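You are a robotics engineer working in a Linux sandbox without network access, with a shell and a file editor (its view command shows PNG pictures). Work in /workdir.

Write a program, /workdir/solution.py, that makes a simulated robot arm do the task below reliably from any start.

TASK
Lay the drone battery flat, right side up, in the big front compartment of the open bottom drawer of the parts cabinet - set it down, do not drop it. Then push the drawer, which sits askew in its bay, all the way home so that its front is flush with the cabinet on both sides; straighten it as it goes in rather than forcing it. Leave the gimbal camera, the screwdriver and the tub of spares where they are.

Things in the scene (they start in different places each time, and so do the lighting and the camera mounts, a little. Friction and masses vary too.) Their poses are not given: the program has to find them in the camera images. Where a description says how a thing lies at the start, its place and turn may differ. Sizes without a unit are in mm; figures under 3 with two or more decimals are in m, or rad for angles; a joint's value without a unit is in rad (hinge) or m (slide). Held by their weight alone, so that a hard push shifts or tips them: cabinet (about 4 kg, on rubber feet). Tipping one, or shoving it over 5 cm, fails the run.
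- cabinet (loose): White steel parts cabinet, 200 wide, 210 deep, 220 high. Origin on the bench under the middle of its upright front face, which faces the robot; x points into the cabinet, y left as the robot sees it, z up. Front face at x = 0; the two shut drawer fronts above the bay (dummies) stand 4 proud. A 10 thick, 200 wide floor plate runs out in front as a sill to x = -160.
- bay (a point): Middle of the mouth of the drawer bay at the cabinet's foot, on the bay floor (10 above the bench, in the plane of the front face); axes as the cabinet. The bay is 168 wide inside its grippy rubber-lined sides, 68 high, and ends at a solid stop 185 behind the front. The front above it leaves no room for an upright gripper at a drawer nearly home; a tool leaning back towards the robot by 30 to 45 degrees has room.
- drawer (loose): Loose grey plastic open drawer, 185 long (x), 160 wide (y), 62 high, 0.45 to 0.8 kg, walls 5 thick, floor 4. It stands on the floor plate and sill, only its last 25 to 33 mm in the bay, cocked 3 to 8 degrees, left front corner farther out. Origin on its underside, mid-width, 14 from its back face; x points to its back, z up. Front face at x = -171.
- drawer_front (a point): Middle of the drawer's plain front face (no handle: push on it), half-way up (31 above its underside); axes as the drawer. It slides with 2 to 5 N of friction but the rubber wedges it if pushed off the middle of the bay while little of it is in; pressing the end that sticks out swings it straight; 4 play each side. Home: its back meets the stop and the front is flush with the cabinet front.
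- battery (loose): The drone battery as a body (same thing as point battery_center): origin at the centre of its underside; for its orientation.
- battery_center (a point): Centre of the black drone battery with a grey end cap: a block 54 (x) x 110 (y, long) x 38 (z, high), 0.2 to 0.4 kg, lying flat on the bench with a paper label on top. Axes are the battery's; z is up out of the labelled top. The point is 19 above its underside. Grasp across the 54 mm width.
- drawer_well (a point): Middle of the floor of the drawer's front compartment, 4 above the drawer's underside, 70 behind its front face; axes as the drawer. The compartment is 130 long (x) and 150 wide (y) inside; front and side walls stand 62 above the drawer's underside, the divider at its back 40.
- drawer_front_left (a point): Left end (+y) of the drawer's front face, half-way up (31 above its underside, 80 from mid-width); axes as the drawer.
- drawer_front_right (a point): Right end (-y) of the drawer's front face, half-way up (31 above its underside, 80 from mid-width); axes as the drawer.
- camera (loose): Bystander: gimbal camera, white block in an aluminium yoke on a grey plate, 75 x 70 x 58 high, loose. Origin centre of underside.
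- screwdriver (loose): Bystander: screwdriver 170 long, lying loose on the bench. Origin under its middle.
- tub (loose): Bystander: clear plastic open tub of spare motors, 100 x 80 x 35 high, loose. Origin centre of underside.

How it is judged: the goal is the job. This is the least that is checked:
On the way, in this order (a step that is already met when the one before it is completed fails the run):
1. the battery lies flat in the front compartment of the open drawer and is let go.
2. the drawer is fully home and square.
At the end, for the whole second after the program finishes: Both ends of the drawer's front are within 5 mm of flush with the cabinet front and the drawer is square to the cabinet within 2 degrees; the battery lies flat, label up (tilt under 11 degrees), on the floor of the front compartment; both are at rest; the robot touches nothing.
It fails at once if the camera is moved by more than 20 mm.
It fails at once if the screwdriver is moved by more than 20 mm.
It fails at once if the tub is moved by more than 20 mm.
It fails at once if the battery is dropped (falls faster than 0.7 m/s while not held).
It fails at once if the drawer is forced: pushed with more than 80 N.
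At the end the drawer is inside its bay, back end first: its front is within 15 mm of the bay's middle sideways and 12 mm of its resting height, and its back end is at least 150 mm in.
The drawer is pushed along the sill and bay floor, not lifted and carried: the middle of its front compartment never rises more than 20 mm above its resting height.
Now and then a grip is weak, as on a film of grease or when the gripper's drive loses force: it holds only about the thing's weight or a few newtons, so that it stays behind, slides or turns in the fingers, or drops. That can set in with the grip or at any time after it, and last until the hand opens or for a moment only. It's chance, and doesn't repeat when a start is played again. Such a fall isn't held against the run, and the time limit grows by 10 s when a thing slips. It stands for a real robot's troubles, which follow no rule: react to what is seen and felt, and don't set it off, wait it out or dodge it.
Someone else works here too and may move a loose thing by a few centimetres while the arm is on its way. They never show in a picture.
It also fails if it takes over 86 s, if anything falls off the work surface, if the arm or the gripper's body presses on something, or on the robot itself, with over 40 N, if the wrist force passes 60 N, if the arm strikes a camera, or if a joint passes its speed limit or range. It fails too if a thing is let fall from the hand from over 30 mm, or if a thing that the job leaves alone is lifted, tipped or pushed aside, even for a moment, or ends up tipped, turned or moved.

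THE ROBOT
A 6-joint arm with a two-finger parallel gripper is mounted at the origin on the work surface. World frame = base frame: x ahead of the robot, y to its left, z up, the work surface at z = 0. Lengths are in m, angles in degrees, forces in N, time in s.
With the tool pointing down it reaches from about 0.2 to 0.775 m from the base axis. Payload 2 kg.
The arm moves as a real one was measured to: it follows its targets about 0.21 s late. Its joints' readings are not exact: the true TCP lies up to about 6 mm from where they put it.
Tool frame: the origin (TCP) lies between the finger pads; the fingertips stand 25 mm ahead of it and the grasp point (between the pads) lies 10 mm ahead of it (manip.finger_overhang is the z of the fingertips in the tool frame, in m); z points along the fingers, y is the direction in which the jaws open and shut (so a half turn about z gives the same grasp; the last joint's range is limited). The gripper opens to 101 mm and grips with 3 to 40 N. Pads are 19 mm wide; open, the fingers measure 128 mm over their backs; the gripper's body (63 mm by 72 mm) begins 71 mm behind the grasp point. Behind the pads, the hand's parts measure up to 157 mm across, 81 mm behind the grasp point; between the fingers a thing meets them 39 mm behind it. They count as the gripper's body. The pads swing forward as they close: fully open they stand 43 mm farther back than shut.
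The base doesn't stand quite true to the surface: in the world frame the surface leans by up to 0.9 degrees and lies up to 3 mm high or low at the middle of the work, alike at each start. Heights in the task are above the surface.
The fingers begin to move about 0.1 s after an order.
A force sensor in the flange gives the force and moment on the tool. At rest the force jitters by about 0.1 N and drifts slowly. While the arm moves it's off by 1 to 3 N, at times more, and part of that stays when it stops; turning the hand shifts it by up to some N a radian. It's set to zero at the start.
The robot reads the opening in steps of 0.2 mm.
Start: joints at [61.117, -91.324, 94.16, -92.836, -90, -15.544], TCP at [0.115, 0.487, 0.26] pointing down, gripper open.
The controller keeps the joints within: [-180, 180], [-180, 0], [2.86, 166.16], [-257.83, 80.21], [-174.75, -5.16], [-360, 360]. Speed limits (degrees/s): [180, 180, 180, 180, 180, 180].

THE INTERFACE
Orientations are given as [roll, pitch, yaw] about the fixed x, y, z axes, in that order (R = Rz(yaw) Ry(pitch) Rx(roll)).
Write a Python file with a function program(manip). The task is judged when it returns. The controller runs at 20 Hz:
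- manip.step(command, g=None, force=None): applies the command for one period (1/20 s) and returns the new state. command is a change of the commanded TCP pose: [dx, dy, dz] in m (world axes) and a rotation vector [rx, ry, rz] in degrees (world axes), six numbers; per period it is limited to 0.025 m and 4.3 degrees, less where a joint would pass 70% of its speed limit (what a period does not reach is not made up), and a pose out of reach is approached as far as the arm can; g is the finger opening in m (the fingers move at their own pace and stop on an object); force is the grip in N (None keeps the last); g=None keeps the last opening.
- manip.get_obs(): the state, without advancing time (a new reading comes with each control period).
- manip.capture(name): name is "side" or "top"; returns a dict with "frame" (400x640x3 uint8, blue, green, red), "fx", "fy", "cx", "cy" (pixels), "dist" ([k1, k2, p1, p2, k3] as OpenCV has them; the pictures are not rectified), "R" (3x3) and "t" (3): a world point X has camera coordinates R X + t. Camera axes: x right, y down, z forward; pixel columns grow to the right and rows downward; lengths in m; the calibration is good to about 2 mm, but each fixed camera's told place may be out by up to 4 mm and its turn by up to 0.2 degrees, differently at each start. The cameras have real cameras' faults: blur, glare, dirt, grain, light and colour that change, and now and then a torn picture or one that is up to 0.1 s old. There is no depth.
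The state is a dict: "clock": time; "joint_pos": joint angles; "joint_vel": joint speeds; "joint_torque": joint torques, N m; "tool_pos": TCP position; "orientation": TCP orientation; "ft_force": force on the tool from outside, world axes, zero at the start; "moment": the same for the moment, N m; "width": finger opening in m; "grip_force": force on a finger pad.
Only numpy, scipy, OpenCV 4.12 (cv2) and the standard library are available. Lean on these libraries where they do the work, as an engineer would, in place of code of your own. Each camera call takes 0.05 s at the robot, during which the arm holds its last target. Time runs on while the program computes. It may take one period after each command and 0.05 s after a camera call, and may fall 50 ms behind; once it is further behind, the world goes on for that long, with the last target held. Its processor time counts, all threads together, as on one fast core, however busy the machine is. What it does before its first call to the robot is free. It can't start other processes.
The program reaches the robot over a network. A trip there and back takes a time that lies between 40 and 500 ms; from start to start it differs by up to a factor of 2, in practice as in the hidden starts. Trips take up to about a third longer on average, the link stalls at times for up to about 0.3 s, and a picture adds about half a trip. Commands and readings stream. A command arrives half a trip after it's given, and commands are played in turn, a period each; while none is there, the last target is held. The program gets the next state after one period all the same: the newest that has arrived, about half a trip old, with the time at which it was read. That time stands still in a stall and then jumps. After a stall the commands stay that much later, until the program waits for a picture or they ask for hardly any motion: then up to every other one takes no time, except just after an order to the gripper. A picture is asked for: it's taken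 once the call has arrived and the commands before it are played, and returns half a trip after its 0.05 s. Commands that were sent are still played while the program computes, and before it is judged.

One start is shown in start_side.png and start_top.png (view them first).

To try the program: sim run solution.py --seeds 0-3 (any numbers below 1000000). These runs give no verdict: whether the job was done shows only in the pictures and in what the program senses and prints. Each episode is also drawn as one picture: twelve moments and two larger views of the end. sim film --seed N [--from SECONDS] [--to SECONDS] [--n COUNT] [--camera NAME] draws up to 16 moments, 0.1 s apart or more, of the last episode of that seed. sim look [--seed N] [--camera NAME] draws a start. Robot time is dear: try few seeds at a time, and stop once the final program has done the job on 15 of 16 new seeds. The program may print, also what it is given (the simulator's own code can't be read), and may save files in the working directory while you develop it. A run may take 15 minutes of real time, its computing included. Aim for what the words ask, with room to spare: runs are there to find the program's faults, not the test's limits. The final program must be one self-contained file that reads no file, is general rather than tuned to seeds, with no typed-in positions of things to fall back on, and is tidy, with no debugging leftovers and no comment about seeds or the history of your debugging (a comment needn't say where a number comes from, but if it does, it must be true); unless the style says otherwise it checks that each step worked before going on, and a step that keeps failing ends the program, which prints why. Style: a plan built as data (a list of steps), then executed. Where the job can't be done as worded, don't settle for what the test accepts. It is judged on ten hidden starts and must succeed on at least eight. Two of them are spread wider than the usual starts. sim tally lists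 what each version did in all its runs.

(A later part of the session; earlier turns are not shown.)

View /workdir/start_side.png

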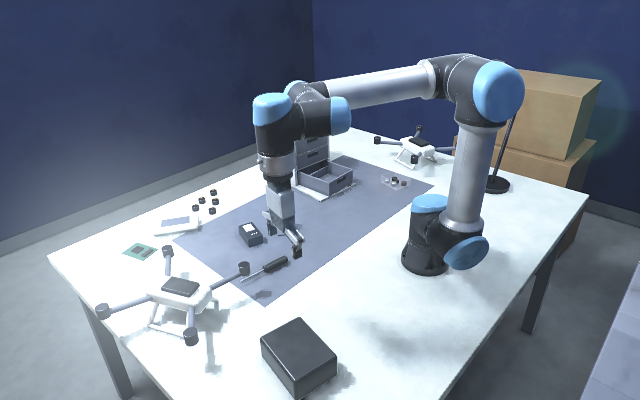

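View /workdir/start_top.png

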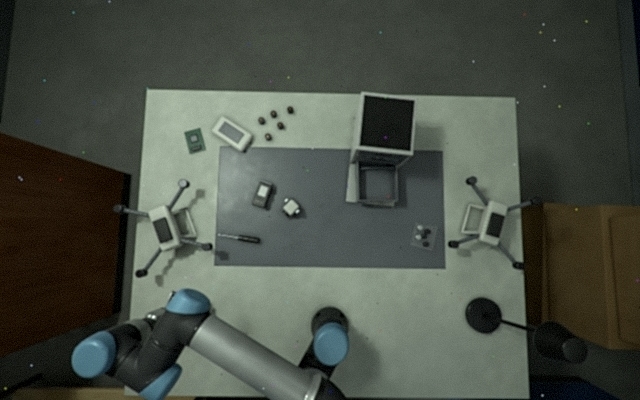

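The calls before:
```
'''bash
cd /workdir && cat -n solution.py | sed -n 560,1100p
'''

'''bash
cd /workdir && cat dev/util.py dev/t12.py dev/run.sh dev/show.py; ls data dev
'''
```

```text
   560	            matches, pose = best(self.leaning_fits(views))
   561	            require(matches and quality(matches, pose) > 0.9,
   562	                    "the battery is not in sight with its label up")
   563	        self.battery, self.battery_shift = pose, views[-1].shift.copy()
   564	
   565	    def track_battery(self, views, reach):
   566	        matches = self.matches(BATTERY, views, self.battery)
   567	        pose = relocate(matches, self.battery, reach, 30 * DEG)
   568	        require(self.convincing(matches, pose), "the battery is not lying where it should")
   569	        self.battery = pose
   570	
   571	    def find_gimbal(self, views):
   572	        """Look for the gimbal camera where it could be in the way of the fingers."""
   573	        def nearby(points):
   574	            distance = np.linalg.norm((points - self.battery[:3, 3])[..., :2], axis=-1)
   575	            return (distance > 0.055) & (distance < 0.2)
   576	
   577	        matches = [Match(GIMBAL, view, None, []) for view in views]
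   578	        fits = [refine(matches, rough, 8 * MM, 20 * DEG)
   579	                for rough in spot(views, 56 * MM, rectangle(22, 18), border(27, 23, 12),
   580	                                  np.arange(0, 180, 15) * DEG, 4, nearby)]
   581	        self.gimbal = max((pose for pose in fits if quality(matches, pose) > 1.45),
   582	                          key=lambda pose: evidence(matches, pose), default=None)
   583	
   584	    def room_for(self, spheres):
   585	        """The least distance from the spheres to the bench, cabinet, drawer or gimbal."""
   586	        centres, radii = spheres[:, :3], spheres[:, 3]
   587	        gaps = [(centres[:, 2] - radii).min()]
   588	        gaps += [shape.gap(pose, spheres) for shape, pose in self.fixtures]
   589	        if self.gimbal is not None:
   590	            beside = np.linalg.norm(centres[:, :2] - self.gimbal[:2, 3], axis=1) - GIMBAL_RADIUS
   591	            above = centres[:, 2] - GIMBAL_HEIGHT
   592	            gaps.append((np.hypot(beside.clip(0), above.clip(0)) - radii).min())
   593	        return min(gaps)
   594	
   595	    def battery_stowed(self):
   596	        """Whether the battery was last seen flat on the floor of the front compartment."""
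   597	        local = relative(self.well, self.battery)
   598	        extent = abs(local[:2, 3]) + abs(local[:2, :3]) @ BATTERY_HALF
   599	        return (abs(local[2, 3]) < 5 * MM and tilt_of(local) < 5 * DEG
   600	                and (extent < WELL_HALF + 6 * MM).all())
   601	
   602	
   603	# --------------------------------------------------------------------- arm
   604	
   605	class Arm:
   606	    """Smooth straight moves of the commanded tool pose, and the latest readings."""
   607	
   608	    def __init__(self, manip):
   609	        self.manip = manip
   610	        self.state = manip.get_obs()
   611	        self.pose = tool_pose(self.state)
   612	
   613	    @property
   614	    def force(self):
   615	        return np.asarray(self.state["ft_force"])
   616	
   617	    def step(self, pose, width=None, grip=None):
   618	        turn = Rotation.from_matrix(pose[:3, :3] @ self.pose[:3, :3].T).as_rotvec(degrees=True)
   619	        self.state = self.manip.step(np.r_[pose[:3, 3] - self.pose[:3, 3], turn], width, grip)
   620	        self.pose = pose
   621	
   622	    def fingers(self, width, grip):
   623	        self.step(self.pose, width, grip)
   624	
   625	    def wait(self, seconds, until=lambda: False):
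   626	        for _ in range(round(seconds / PERIOD)):
   627	            if until():
   628	                return True
   629	            self.step(self.pose)
   630	        return until()
   631	
   632	    def move(self, goal, speed=0.3, watch=lambda: None):
   633	        """Go straight to the goal, easing in and out; watch may raise to break off."""
   634	        start = np.r_[self.pose[:3, 3], tool_angles(self.pose)]
   635	        way = np.r_[goal[:3, 3], tool_angles(goal)] - start
   636	        cruise = max(np.linalg.norm(way[:3]) / speed, np.linalg.norm(way[3:]) / TURN_RATE)
   637	        ramp = np.hanning(10 if speed > 0.05 else 4)[1:-1]
   638	        pace = np.convolve(np.ones(int(cruise / PERIOD) + 1), ramp)
   639	        for share in np.cumsum(pace) / pace.sum():
   640	            self.step(frame(*(start + share * way)))
   641	            watch()
   642	
   643	    def rise(self, height, **options):
   644	        """Go straight up until the TCP is at least that high."""
   645	        if self.pose[2, 3] < height - MM:
   646	            self.move(at_height(self.pose, height), **options)
   647	
   648	    def creep(self, direction, distance, speed, touched):
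   649	        """Advance slowly until touched() or the distance is used up; says whether it touched."""
   650	        stride = frame(*(np.asarray(direction) * speed * PERIOD))
   651	        for _ in range(round(distance / speed / PERIOD)):
   652	            if touched():
   653	                return True
   654	            self.step(stride @ self.pose)
   655	        return self.wait(0.7, touched)
   656	
   657	    def settle(self):
   658	        """Wait until the readings show the arm at its commanded pose."""
   659	        def arrived():
   660	            error = relative(self.pose, tool_pose(self.state))
   661	            return (np.linalg.norm(error[:3, 3]) < MM
   662	                    and Rotation.from_matrix(error[:3, :3]).magnitude() < 0.5 * DEG)
   663	
   664	        if not self.wait(2.0, arrived):
   665	            self.pose = tool_pose(self.state)
   666	            raise StepFailed("the arm did not reach its pose")
   667	
   668	    def tare(self):
   669	        """The force reading with the arm at rest."""
   670	        self.settle()
   671	        readings = []
   672	        for _ in range(4):
   673	            self.step(self.pose)
   674	            readings.append(self.force)
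   675	        return np.mean(readings, 0)
   676	
   677	    def look(self, side_shift):
   678	        self.wait(0.15)
   679	        top, side = self.manip.capture("top"), self.manip.capture("side")
   680	        self.state = self.manip.get_obs()
   681	        return [View(top, self.state), View(side, self.state, side_shift)]
   682	
   683	
   684	# ------------------------------------------------------------------- steps
   685	
   686	class Job:
   687	    """The steps of the plan, and the ways to back out of them."""
   688	
   689	    def __init__(self, manip):
   690	        self.arm = Arm(manip)
   691	        self.scene = Scene()
   692	        self.grasp = None           # tool in the battery's frame
   693	        self.opening = None
   694	        self.picked_at = None       # tool pose of the last grasp
   695	        self.bay = None             # cabinet pose that the push is laid out in
   696	        self.tips = None            # commanded (x, y) of the fingertips' leading edge in that frame
   697	        self.home = None            # their x when the drawer is home
   698	        self.free_force = None      # force reading before they meet the drawer
   699	
   700	    def stowed(self):
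   701	        return self.scene.battery_stowed()
   702	
   703	    def nearly_shut(self):
   704	        return self.scene.front[0, 3] > NEARLY_SHUT
   705	
   706	    def travel(self, goal, **options):
   707	        """Move, swinging out in front of the cabinet if the straight way would pass close by."""
   708	        cabinet = self.scene.cabinet
   709	        if cabinet is not None:
   710	            ends = [self.arm.pose, goal]
   711	            way = np.linspace(*(relative(cabinet, end)[:2, 3] for end in ends), 30)
   712	            gaps = np.linalg.norm(way - np.clip(way, (0, -0.1), (0.21, 0.1)), axis=1)
   713	            if gaps.min() < min(0.11, gaps[0], gaps[-1]) - 5 * MM:
   714	                beside = -1 if way[-1, 0] > way[0, 0] else 0
   715	                corner = ends[beside].copy()
   716	                corner[:, 3] = cabinet @ (-0.12, np.copysign(0.22, way[beside, 1]), corner[2, 3], 1)
   717	                self.arm.move(corner, **options)
   718	        self.arm.move(goal, **options)
   719	
   720	    def observe(self, side_shift, *updates):
   721	        """Update the scene from new pictures, taking them again once if they make no sense."""
   722	        for last in (False, True):
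   723	            views = self.arm.look(side_shift)
   724	            try:
   725	                for update in updates:
   726	                    update(views)
   727	                return views
   728	            except StepFailed:
   729	                if last:
   730	                    raise
   731	
   732	    def look_at_drawer(self, *more):
   733	        scene = self.scene
   734	        return self.observe(scene.cabinet_shift, scene.track_cabinet, scene.track_drawer, *more)
   735	
   736	    def stay(self):
   737	        self.arm.wait(0.2)
   738	
   739	    def go_up(self):
   740	        self.arm.rise(CARRY)
   741	
   742	    # Fetching the battery.
   743	
   744	    def survey(self):
   745	        arm, scene = self.arm, self.scene
   746	        self.travel(LOOKOUT, speed=0.38)
   747	        views = arm.look(scene.cabinet_shift)
   748	        arm.settle()
   749	        scene.find_cabinet(views)
   750	        scene.track_drawer(views)
   751	        scene.find_battery(views)
   752	        scene.find_gimbal(views)
   753	
   754	    def plan_grasp(self):
   755	        """Choose the grasp and the opening that leave most room on both sides of the fingers.
   756	
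   757	        With room to spare, that is a wide opening at the battery's middle. The jaws go the way
   758	        round that needs least turning.
   759	        """
   760	        battery = self.scene.battery
   761	        middle = min(GRASP, GRASP @ frame(yaw=np.pi),
   762	                     key=lambda grasp: abs(yaw_of(battery @ grasp) - yaw_of(self.arm.pose)))
   763	        options = []
   764	        for offset in np.array([0, 12, -12, 24, -24, 36, -36]) * MM:
   765	            grasp = frame(y=offset) @ middle
   766	            room = np.inf
   767	            for width in np.linspace(RELEASE, OPEN, 9):     # closing passes the narrower ones too
   768	                room = min(room, self.scene.room_for(hand_spheres(battery @ grasp, width)))
   769	                margin = min(room, (width - BATTERY_WIDTH) / 2, 12 * MM)
   770	                options.append((margin - 0.05 * abs(offset) + 0.01 * width, margin, grasp, width))
   771	        _, margin, self.grasp, self.opening = max(options, key=lambda option: option[0])
   772	        require(margin > 0, "there is no room for the fingers round the battery")
   773	
   774	    def reach(self):
   775	        """Hover over the battery and look again, following it if it has been moved."""
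   776	        arm, scene = self.arm, self.scene
   777	        for _ in range(3):
   778	            aimed = scene.battery
   779	            self.plan_grasp()
   780	            arm.fingers(self.opening, FIRM_GRIP)
   781	            standoff = HOVER + fingertip(self.opening) - fingertip(OPEN)
   782	            self.travel(aimed @ self.grasp @ frame(z=-standoff), speed=0.35)
   783	            if tilt_of(aimed) < DEG:
   784	                self.observe(scene.battery_shift, partial(scene.track_battery, reach=66 * MM))
   785	            if np.linalg.norm(relative(aimed, scene.battery)[:3, 3]) < 8 * MM:
   786	                return
   787	        raise StepFailed("the battery keeps moving")
   788	
   789	    def grip(self):
   790	        arm = self.arm
   791	        self.picked_at = self.scene.battery @ self.grasp
   792	        arm.move(self.picked_at, speed=0.12)
   793	        arm.settle()
   794	        arm.fingers(SQUEEZE, LIGHT_GRIP)
   795	        arm.wait(2.0, lambda: arm.state["width"] < BATTERY_WIDTH + 15 * MM)
   796	        arm.fingers(SQUEEZE, FIRM_GRIP)
   797	        arm.wait(1.5, lambda: self.holding() and arm.state["grip_force"] > 0.7 * FIRM_GRIP)
   798	        self.check_grip()
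   799	
   800	    def holding(self):
   801	        state = self.arm.state
   802	        return abs(state["width"] - BATTERY_WIDTH) < 3.5 * MM and state["grip_force"] > 0.5
   803	
   804	    def check_hold(self):
   805	        require(self.holding(), "the battery is not between the fingers")
   806	
   807	    def check_grip(self):
   808	        self.check_hold()
   809	        require(self.arm.state["grip_force"] > 0.5 * FIRM_GRIP, "the grip is weak")
   810	
   811	    def sight_hold(self, views):
   812	        """Whether the held battery has slipped, and its pose relative to where it should be."""
   813	        def score(y, z, roll, x):
   814	            return evidence(matches, held @ frame(x, y, z, roll=roll))
   815	
   816	        def score_level(y, z, roll, x):
   817	            """The pads fix all but its place along its length."""
   818	            strain = (x / (3 * MM)) ** 2 + (z / (3 * MM)) ** 2 + (roll / (3 * DEG)) ** 2
   819	            return score(y, z, roll, x) - 3 * strain
   820	
   821	        self.check_hold()
   822	        held = self.arm.pose @ np.linalg.inv(self.grasp)
   823	        matches = self.scene.matches(BATTERY, views, held)
   824	        level = maximise(score_level, [16 * MM, 7 * MM, 6 * DEG, 7 * MM], effort=3)
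   825	        askew = maximise(score, [20 * MM, 25 * MM, 70 * DEG, 5 * MM], effort=6)
   826	        if score(*askew) > 1.35 * score(*level) + 20:
   827	            return True, frame(0, *askew[:2], roll=askew[2])
   828	        return False, frame(y=0.7 * level[0])     # one view is only worth part of a correction
   829	
   830	    def lift(self):
   831	        arm = self.arm
   832	        arm.rise(CARRY, speed=0.13, watch=self.check_grip)
   833	        if tilt_of(self.scene.battery) > DEG:
   834	            arm.move(frame(*arm.pose[:3, 3], yaw_of(arm.pose), roll=np.pi), watch=self.check_hold)
   835	        slipped, _ = self.sight_hold(arm.look(self.scene.battery_shift))
   836	        require(not slipped, "the battery has slipped between the pads")
   837	
   838	    def place_pose(self):
   839	        """Tool pose that stands the battery in the front compartment.
   840	
   841	        The cap goes to the left, where the side camera sees the label past the fingers.
   842	        """
   843	        return self.scene.well @ frame(x=3 * MM) @ self.grasp
   844	
   845	    def carry(self):
   846	        """Bring the battery over the drawer, short of the cabinet, and look at both."""
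   847	        staging = at_height(self.place_pose(), CARRY)
   848	        staging[:3, 3] -= 22 * MM * self.scene.cabinet[:3, 0]
   849	        self.travel(staging, speed=0.22, watch=self.check_hold)
   850	        _, offset = self.sight_hold(self.look_at_drawer())
   851	        require(tilt_of(offset) < 35 * DEG, "the battery has turned between the pads")
   852	        self.grasp = frame(y=-offset[1, 3]) @ self.grasp
   853	
   854	    def lower(self, rest):
   855	        """Lower the battery until it is felt to stand; rest is the tool pose expected then.
   856	
   857	        The grip is light, so that a battery that hangs askew or lands early yields in it.
   858	        """
   859	        def load():
   860	            return arm.force[2] - hanging
   861	
   862	        def check_way():
   863	            self.check_hold()
   864	            require(load() < 8 or arm.state["tool_pos"][2] < rest[2, 3] + 35 * MM,
   865	                    "the battery caught on something on the way down")
   866	
   867	        arm = self.arm
   868	        arm.move(at_height(rest, arm.pose[2, 3]), speed=0.1, watch=self.check_hold)
   869	        hanging = arm.force[2]
   870	        lever = max(abs(self.grasp[1, 3]) - 10 * MM, 0)     # an off-centre grasp needs more
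   871	        arm.fingers(LIGHT_SQUEEZE - 0.1 * lever, LIGHT_GRIP + 250 * lever)
   872	        arm.move(frame(z=8 * MM) @ rest, speed=0.06, watch=check_way)
   873	        touch = min(arm.tare()[2] - hanging + 2.5, 8)
   874	        felt = arm.creep([0, 0, -1], 17 * MM, 4 * MM, lambda: load() > touch or not self.holding())
   875	        self.check_hold()
   876	        require(felt or load() > 1, "the battery did not come to stand")
   877	
   878	    def release(self, width):
   879	        arm = self.arm
   880	        arm.fingers(width, LIGHT_GRIP)
   881	        opened = arm.wait(2.0, lambda: arm.state["width"] > width - 3 * MM)
   882	        require(opened, "the fingers did not open")
   883	        arm.rise(CARRY, speed=0.18)
   884	
   885	    def set_down(self):
   886	        self.lower(self.place_pose())
   887	        self.release(RELEASE)
   888	        self.scene.battery = self.scene.well
   889	
   890	    def let_go(self):
   891	        """Back out of a grasp before the battery is lifted."""
   892	        self.release(self.opening)
   893	
   894	    def put_back(self):
   895	        """Back out of a carry: return the battery to where it lay, if it is still in the hand."""
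   896	        arm = self.arm
   897	        above = np.allclose(arm.pose[:2], self.picked_at[:2], atol=MM)
   898	        high = CARRY + 35 * MM          # it may hang askew
   899	        if not above:
   900	            arm.rise(high, speed=0.13)
   901	        arm.settle()
   902	        if self.holding():
   903	            if not above:
   904	                arm.fingers(SQUEEZE, FIRM_GRIP)
   905	                self.travel(at_height(self.picked_at, high), speed=0.22, watch=self.check_hold)
   906	                arm.move(at_height(self.picked_at, CARRY - 35 * MM), 0.15, self.check_hold)
   907	            self.lower(self.picked_at)
   908	            self.release(RELEASE)
   909	        arm.rise(CARRY)
   910	
   911	    # Shutting the drawer.
   912	
   913	    def pusher(self, x, y, z=PUSH_HEIGHT):
   914	        """Tool pose with the leading edge of the fingertips at a place in the bay's frame.
   915	
   916	        The tool leans back to clear the cabinet as it nears it; farther out it stands more
   917	        upright, which keeps the wrist away from the robot's shoulder.
   918	        """
   919	        lean = np.interp(x, [-0.12, -0.02], [16 * DEG, 35 * DEG])
   920	        edge = frame(x, y, z, pitch=-lean, roll=np.pi)
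   921	        return self.bay @ edge @ frame(x=-FINGER_HALF_THICKNESS, z=-fingertip(PUSH_WIDTH))
   922	
   923	    def stand_by(self):
   924	        """Bring the fingertips down in front of the drawer, unless they are there."""
   925	        self.bay = self.scene.cabinet
   926	        if self.arm.pose[2, 3] > 2 * PUSH_HEIGHT:
   927	            x, y = self.scene.front[:2, 3]
   928	            self.arm.fingers(PUSH_WIDTH, FIRM_GRIP)
   929	            self.arm.move(self.pusher(x - 45 * MM, y, CARRY - 15 * MM))
   930	            self.arm.move(self.pusher(x - 40 * MM, y), speed=0.15)
   931	
   932	    def check_stowed(self):
   933	        self.stand_by()
   934	        self.look_at_drawer(partial(self.scene.track_battery, reach=24 * MM))
   935	        x, y = relative(self.scene.well, self.scene.battery)[:2, 3] / MM
   936	        note(f"the battery lies ({x:.0f}, {y:.0f}) mm from the middle of the compartment")
   937	        require(self.stowed(), "the battery does not lie flat in the front compartment")
   938	
   939	    def resistance(self):
   940	        """The force of the fingertips on the drawer, in the bay's frame."""
   941	        return self.bay[:3, :3].T @ (self.free_force - self.arm.force)
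   942	
   943	    def advance(self, distance, speed, sideways=0.0, until=lambda: False):
   944	        """Push along the bay, yielding to side forces; says whether until() came true."""
   945	        count = max(int(np.ceil(distance / speed / PERIOD)), 0)
   946	        for _ in range(count):
   947	            if until():
   948	                return True
   949	            force = self.resistance()[:2]
   950	            require(np.linalg.norm(force) < BIND_FORCE, "the drawer is binding")
   951	            give = np.interp(force[1], [-6, -2, 2, 6], [5 * MM, 0, 0, -5 * MM]) * PERIOD
   952	            self.tips += (distance / count, sideways / count + give)
   953	            self.arm.step(self.pusher(*self.tips))
   954	        return until()
   955	
   956	    def feel_front(self):
   957	        """Touch the end of the drawer's front that sticks out, to learn how far home is."""
   958	        def touching():
   959	            return arm.state["grip_force"] > 0.4 or self.resistance()[0] > 3.5
   960	
   961	        arm, front = self.arm, self.scene.front
   962	        self.stand_by()
   963	        yaw = yaw_of(front)
   964	        aside = np.clip(yaw / (3 * DEG), -1, 1) * 10 * MM
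   965	        touch = front[0, 3] - (PUSH_WIDTH / 2 + 14 * MM + abs(aside)) * abs(np.tan(yaw))
   966	        self.tips = np.array([touch - 11 * MM, front[1, 3] + aside])
   967	        arm.move(self.pusher(*self.tips), speed=0.06)
   968	        self.free_force = arm.tare()
   969	        found = self.advance(28 * MM, 3 * MM if self.nearly_shut() else 9 * MM, until=touching)
   970	        require(found, "the fingertips did not meet the drawer")
   971	        lag = (arm.pose[:3, 3] - arm.state["tool_pos"]) @ self.bay[:3, 0]
   972	        self.home = self.tips[0] - lag - touch
   973	
   974	    def straighten(self):
   975	        """Press on that end until both fingertips bear, steering the front to the bay's middle."""
   976	        off_middle = self.scene.front[1, 3]
   977	        self.advance(6 * MM + abs(off_middle), 14 * MM, sideways=-off_middle)
   978	        self.scene.front = frame(self.tips[0] - self.home, 0, SILL)
   979	        self.look_at_drawer()
   980	        require(abs(yaw_of(self.scene.front)) < 2.8 * DEG, "the drawer is still askew")
   981	
   982	    def push_home(self):
   983	        """Push the drawer in, ever more slowly, until the stop is felt."""
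   984	        def stopped():
   985	            return self.resistance()[0] > sliding + 6
   986	
   987	        def to_go():
   988	            return self.home - self.tips[0]
   989	
   990	        self.advance(to_go() - 15 * MM, 28 * MM)
   991	        sliding = np.clip(self.resistance()[0], 2, 8)
   992	        felt = (self.advance(to_go() - 7 * MM, 6 * MM, until=stopped)
   993	                or self.advance(to_go() + 10 * MM, 1.5 * MM, until=stopped))
   994	        require(felt, "the drawer did not meet its stop")
   995	
   996	    def withdraw(self):
   997	        """Take the hand off the drawer and out of the way, and look at the drawer."""
   998	        arm, scene = self.arm, self.scene
   999	        x, y = self.tips
  1000	        if self.home is not None:
  1001	            scene.front[0, 3] = np.clip(x - self.home, scene.front[0, 3], 0)
  1002	        arm.move(self.pusher(x - 25 * MM, y), speed=0.05)
  1003	        arm.move(self.pusher(min(x - 40 * MM, -0.12), y, CARRY))
  1004	        arm.move(LOOKOUT)
  1005	        self.look_at_drawer()
  1006	
  1007	    def check_flush(self):
  1008	        self.withdraw()
  1009	        gap = -self.scene.front[0, 3] - CONTACT_SHADOW
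  1010	        note(f"the front stands out {round(gap / MM)} mm")
  1011	        require(gap < 4 * MM, "the drawer's front is not flush")
  1012	
  1013	
  1014	# -------------------------------------------------------------------- plan
  1015	
  1016	Step = namedtuple("Step", "name action back_out resume_at skip_if tries",
  1017	                  defaults=[lambda job: False, 3])
  1018	
  1019	PLAN = [
  1020	    Step("survey", Job.survey, Job.stay, "survey"),
  1021	    Step("reach over the battery", Job.reach, Job.go_up, "survey", Job.stowed),
  1022	    Step("grip it", Job.grip, Job.let_go, "reach over the battery", Job.stowed),
  1023	    Step("lift it", Job.lift, Job.put_back, "reach over the battery", Job.stowed, tries=4),
  1024	    Step("carry it to the drawer", Job.carry, Job.put_back, "survey", Job.stowed),
  1025	    Step("set it down", Job.set_down, Job.put_back, "survey", Job.stowed),
  1026	    Step("check how it lies", Job.check_stowed, Job.go_up, "survey"),
  1027	    Step("touch the drawer", Job.feel_front, Job.withdraw, "touch the drawer"),
  1028	    Step("straighten it", Job.straighten, Job.withdraw, "touch the drawer", Job.nearly_shut),
  1029	    Step("push it home", Job.push_home, Job.withdraw, "touch the drawer"),
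  1030	    Step("check that it is flush", Job.check_flush, Job.stay, "touch the drawer", tries=2),
  1031	]
  1032	
  1033	
  1034	def program(manip):
  1035	    job = Job(manip)
  1036	    names = [step.name for step in PLAN]
  1037	    failures = Counter()
  1038	    index = 0
  1039	    while index < len(PLAN):
  1040	        step = PLAN[index]
  1041	        index += 1
  1042	        if step.skip_if(job):
  1043	            continue
  1044	        print(f"{job.arm.state['clock']:5.1f} s: {step.name}")
  1045	        try:
  1046	            step.action(job)
  1047	        except StepFailed as failure:
  1048	            note(f"failed: {failure}")
  1049	            failures[step.name] += 1
  1050	            try:
  1051	                step.back_out(job)
  1052	            except StepFailed as trouble:
  1053	                note(f"while backing out: {trouble}")
  1054	                job.go_up()
  1055	            if failures[step.name] == step.tries:
  1056	                print(f"Giving up: '{step.name}' failed {step.tries} times; {failure}.")
  1057	                return
  1058	            index = names.index(step.resume_at)
  1059	    print("Done: the battery lies in the drawer and the drawer is home.")
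```

```text
import sys,pickle,time;sys.path.insert(0,'.')
import solution as S
from solution import *
cv2.setNumThreads(1)
def looks(seed):
    log=pickle.load(open(f'data/run{seed}.pkl','rb'));out=[]
    for i,x in enumerate(log):
        if x[0]=='cap' and x[2]=='side': out.append((log[i-1][1],x[1],log[i+1][1]))
    return out
def views(l,shift=(0,0)): return [View(l[0],l[2]),View(l[1],l[2],shift)]
def quiet(): S.DBG=lambda *a:None
def draw(view,frame_,items,box,k=4):
    x0,y0,x1,y1=box
    f=frame_.astype(np.float32);m=np.median(f[y0:y1,x0:x1]);f=np.clip(f*max(1,90/m),0,255)
    f[view.free==0]=f[view.free==0]*[1,.85,1.15]
    im=cv2.resize(np.clip(f,0,255).astype(np.uint8)[y0:y1,x0:x1],None,fx=k,fy=k,interpolation=cv2.INTER_CUBIC)
    for m,pose,col in items:
        eye=pose[:3,:3].T@(view.eye-pose[:3,3]);vis=m.normals@eye>(m.starts*m.normals).sum(1)
        A=((view.project(apply(pose,m.starts))+view.shift-[x0,y0]+.5)*k-.5)*16;B=((view.project(apply(pose,m.ends))+view.shift-[x0,y0]+.5)*k-.5)*16
        for a,b in zip(A[vis],B[vis]): cv2.line(im,tuple((a+.25*(b-a)).astype(int)),tuple((a+.75*(b-a)).astype(int)),col,1,cv2.LINE_AA,4)
    return im
def around(view,p,w,h):
    u,v=view.project(np.asarray(p)).astype(int);return (u-w//2,v-h//2,u+w//2,v+h//2)
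from util import *
import glob,re
def q(ms,p): return '/'.join('%.2f'%quality([m],p) for m in ms)
G=[]
for seed in [2,4,6,7,8,9,11,102,103,1,5,205]:
    L=looks(seed);s=Scene();vs=views(L[0]);s.find_cabinet(vs);s.track_drawer(vs)
    r=['cab',q(s.matches(CABINET,vs,s.cabinet),s.cabinet),'drw',q(s.matches(DRAWER,vs,s.drawer),s.drawer)]
    f=sorted(((evidence(m,p),quality(m,p),p) for m,p in s.flat_fits(vs)),key=lambda x:-x[0])
    false=max(x[1] for x in f if np.linalg.norm((x[2]-f[0][2])[:3,3])>.04)
    s.find_battery(vs);r+=['bat',q(s.matches(BATTERY,vs,s.battery),s.battery),'flip %.2f false %.2f'%(f[1][0]/f[0][0],false)]
    s.find_gimbal(vs)
    if s.gimbal is not None:
        r+=['gim %.2f'%quality([Match(GIMBAL,v,None,[]) for v in vs],s.gimbal)]
    else: r+=['gim  -- ']
    vs=views(L[1],s.battery_shift);s.track_battery(vs,.066);r+=['hov %.2f'%quality(s.matches(BATTERY,vs,s.battery),s.battery)]
    k=max(i for i,l in enumerate(L) if l[2]['grip_force']>15 and abs(l[2]['width']-.054)<.003)
    vs=views(L[k],s.cabinet_shift);s.track_cabinet(vs);s.track_drawer(vs);r+=['drw %.2f'%quality(s.matches(DRAWER,vs,s.drawer),s.drawer)]
    m=s.matches(BATTERY,vs,s.well)
    vs=views(L[k+1],s.cabinet_shift);s.track_cabinet(vs);s.track_drawer(vs);s.battery=s.well;s.track_battery(vs,.024)
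    r+=['%.2f'%quality(s.matches(DRAWER,vs,s.drawer),s.drawer),'stow',q(s.matches(BATTERY,vs,s.battery),s.battery)]
    vs=views(L[-1],s.cabinet_shift);s.track_cabinet(vs);s.front=frame(0,0,SILL)
    try:s.track_drawer(vs)
    except StepFailed: r+=['FAIL']
    r+=['shut %.2f %.1f'%(quality(s.matches(SHUT_DRAWER,vs[1:],s.drawer),s.drawer),s.front[0,3]*1e3)]
    print('%3d'%seed,*r)
#!/bin/bash
# usage: run.sh seeds [extra-tail]
cd /workdir; cat solution.py $2 dev/rec_tail.py > dev/rec.py; sim run dev/rec.py --seeds $1 | tee data/last.txt
awk '/^seed [0-9]+:/{s=$2; sub(":","",s)} /REC/{print "mv data/r_"$2".pkl data/run"s".pkl"}' data/last.txt | sh
import sys,pickle,cv2,numpy as np
# forces over time + captured frames of a recorded run
log=pickle.load(open(f'data/run{sys.argv[1]}.pkl','rb'))
st=[x[1] for x in log if x[0]=='step']
t=np.array([s['clock'] for s in st]);F=np.array([s['ft_force'] for s in st]);W=1800
im=np.full((500,W,3),255,np.uint8);X=lambda t_:t_/t[-1]*(W-40)+30
for f in range(-40,41,10): cv2.line(im,(0,250-6*f),(W,250-6*f),(220,)*3);cv2.putText(im,str(f),(0,250-6*f),0,.4,0)
for k in range(0,int(t[-1]),2): cv2.line(im,(int(X(k)),0),(int(X(k)),500),(220,)*3);cv2.putText(im,str(k),(int(X(k)),495),0,.4,0)
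for y,c in ((F[:,0],(0,0,255)),(F[:,1],(0,160,0)),(F[:,2],(255,0,0)),([s['grip_force'] for s in st],(0,180,255)),([s['width']*400 for s in st],(150,150,150))):
    cv2.polylines(im,[np.c_[X(t),250-6*np.array(y)].astype(np.int32)],False,c,1,cv2.LINE_AA)
cv2.imwrite('pics/f.png',im)
caps=[x for x in log if x[0]=='cap'];T=[]
sel=[int(a) for a in sys.argv[2:]] or range(len(caps))
for i in sel:
    x=caps[i];f=x[1]['frame'];f=f[95:265,215:455] if x[2]=='top' else f[110:280,195:435]
    f=np.clip(f*max(1,90/np.median(f)),0,255).astype(np.uint8)
    T.append(cv2.putText(cv2.resize(f,None,fx=2 if len(sel)>4 else 4,fy=2 if len(sel)>4 else 4,interpolation=cv2.INTER_CUBIC),str(i),(5,20),0,.7,(0,0,255),2))
n=4 if len(sel)>4 else 2
while len(T)%n:T.append(0*T[0])
cv2.imwrite('pics/c.png',np.vstack([np.hstack(T[i:i+n]) for i in range(0,len(T),n)]))
data:
fin0.txt
fin1.txt
last.txt
p0.pkl
rough.pkl
run0.pkl
run1.pkl
run10.pkl
run101.pkl
run102.pkl
run103.pkl
run105.pkl
run11.pkl
run2.pkl
run203.pkl
run205.pkl
run3.pkl
run301.pkl
run4.pkl
run5.pkl
run6.pkl
run7.pkl
run8.pkl
run9.pkl
s0.pkl
s1.pkl
s2.pkl
s3.pkl
s4.pkl
s5.pkl
s6.pkl
s7.pkl
touch.pkl

dev:
ed.py
ik.py
inj_lean.py
inj_low.py
inj_rim.py
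mont.py
probe0.py
probe1.py
probe2.py
rec.py
rec_tail.py
rect.py
run.sh
show.py
solution_dbg.py
t10.py
t11.py
t12.py
t13.py
t14.py
t15.py
t3.py
t4.py
t5.py
t6.py
t7.py
t8.py
t9.py
tv.py
tv2.py
util.py
vision.py
```

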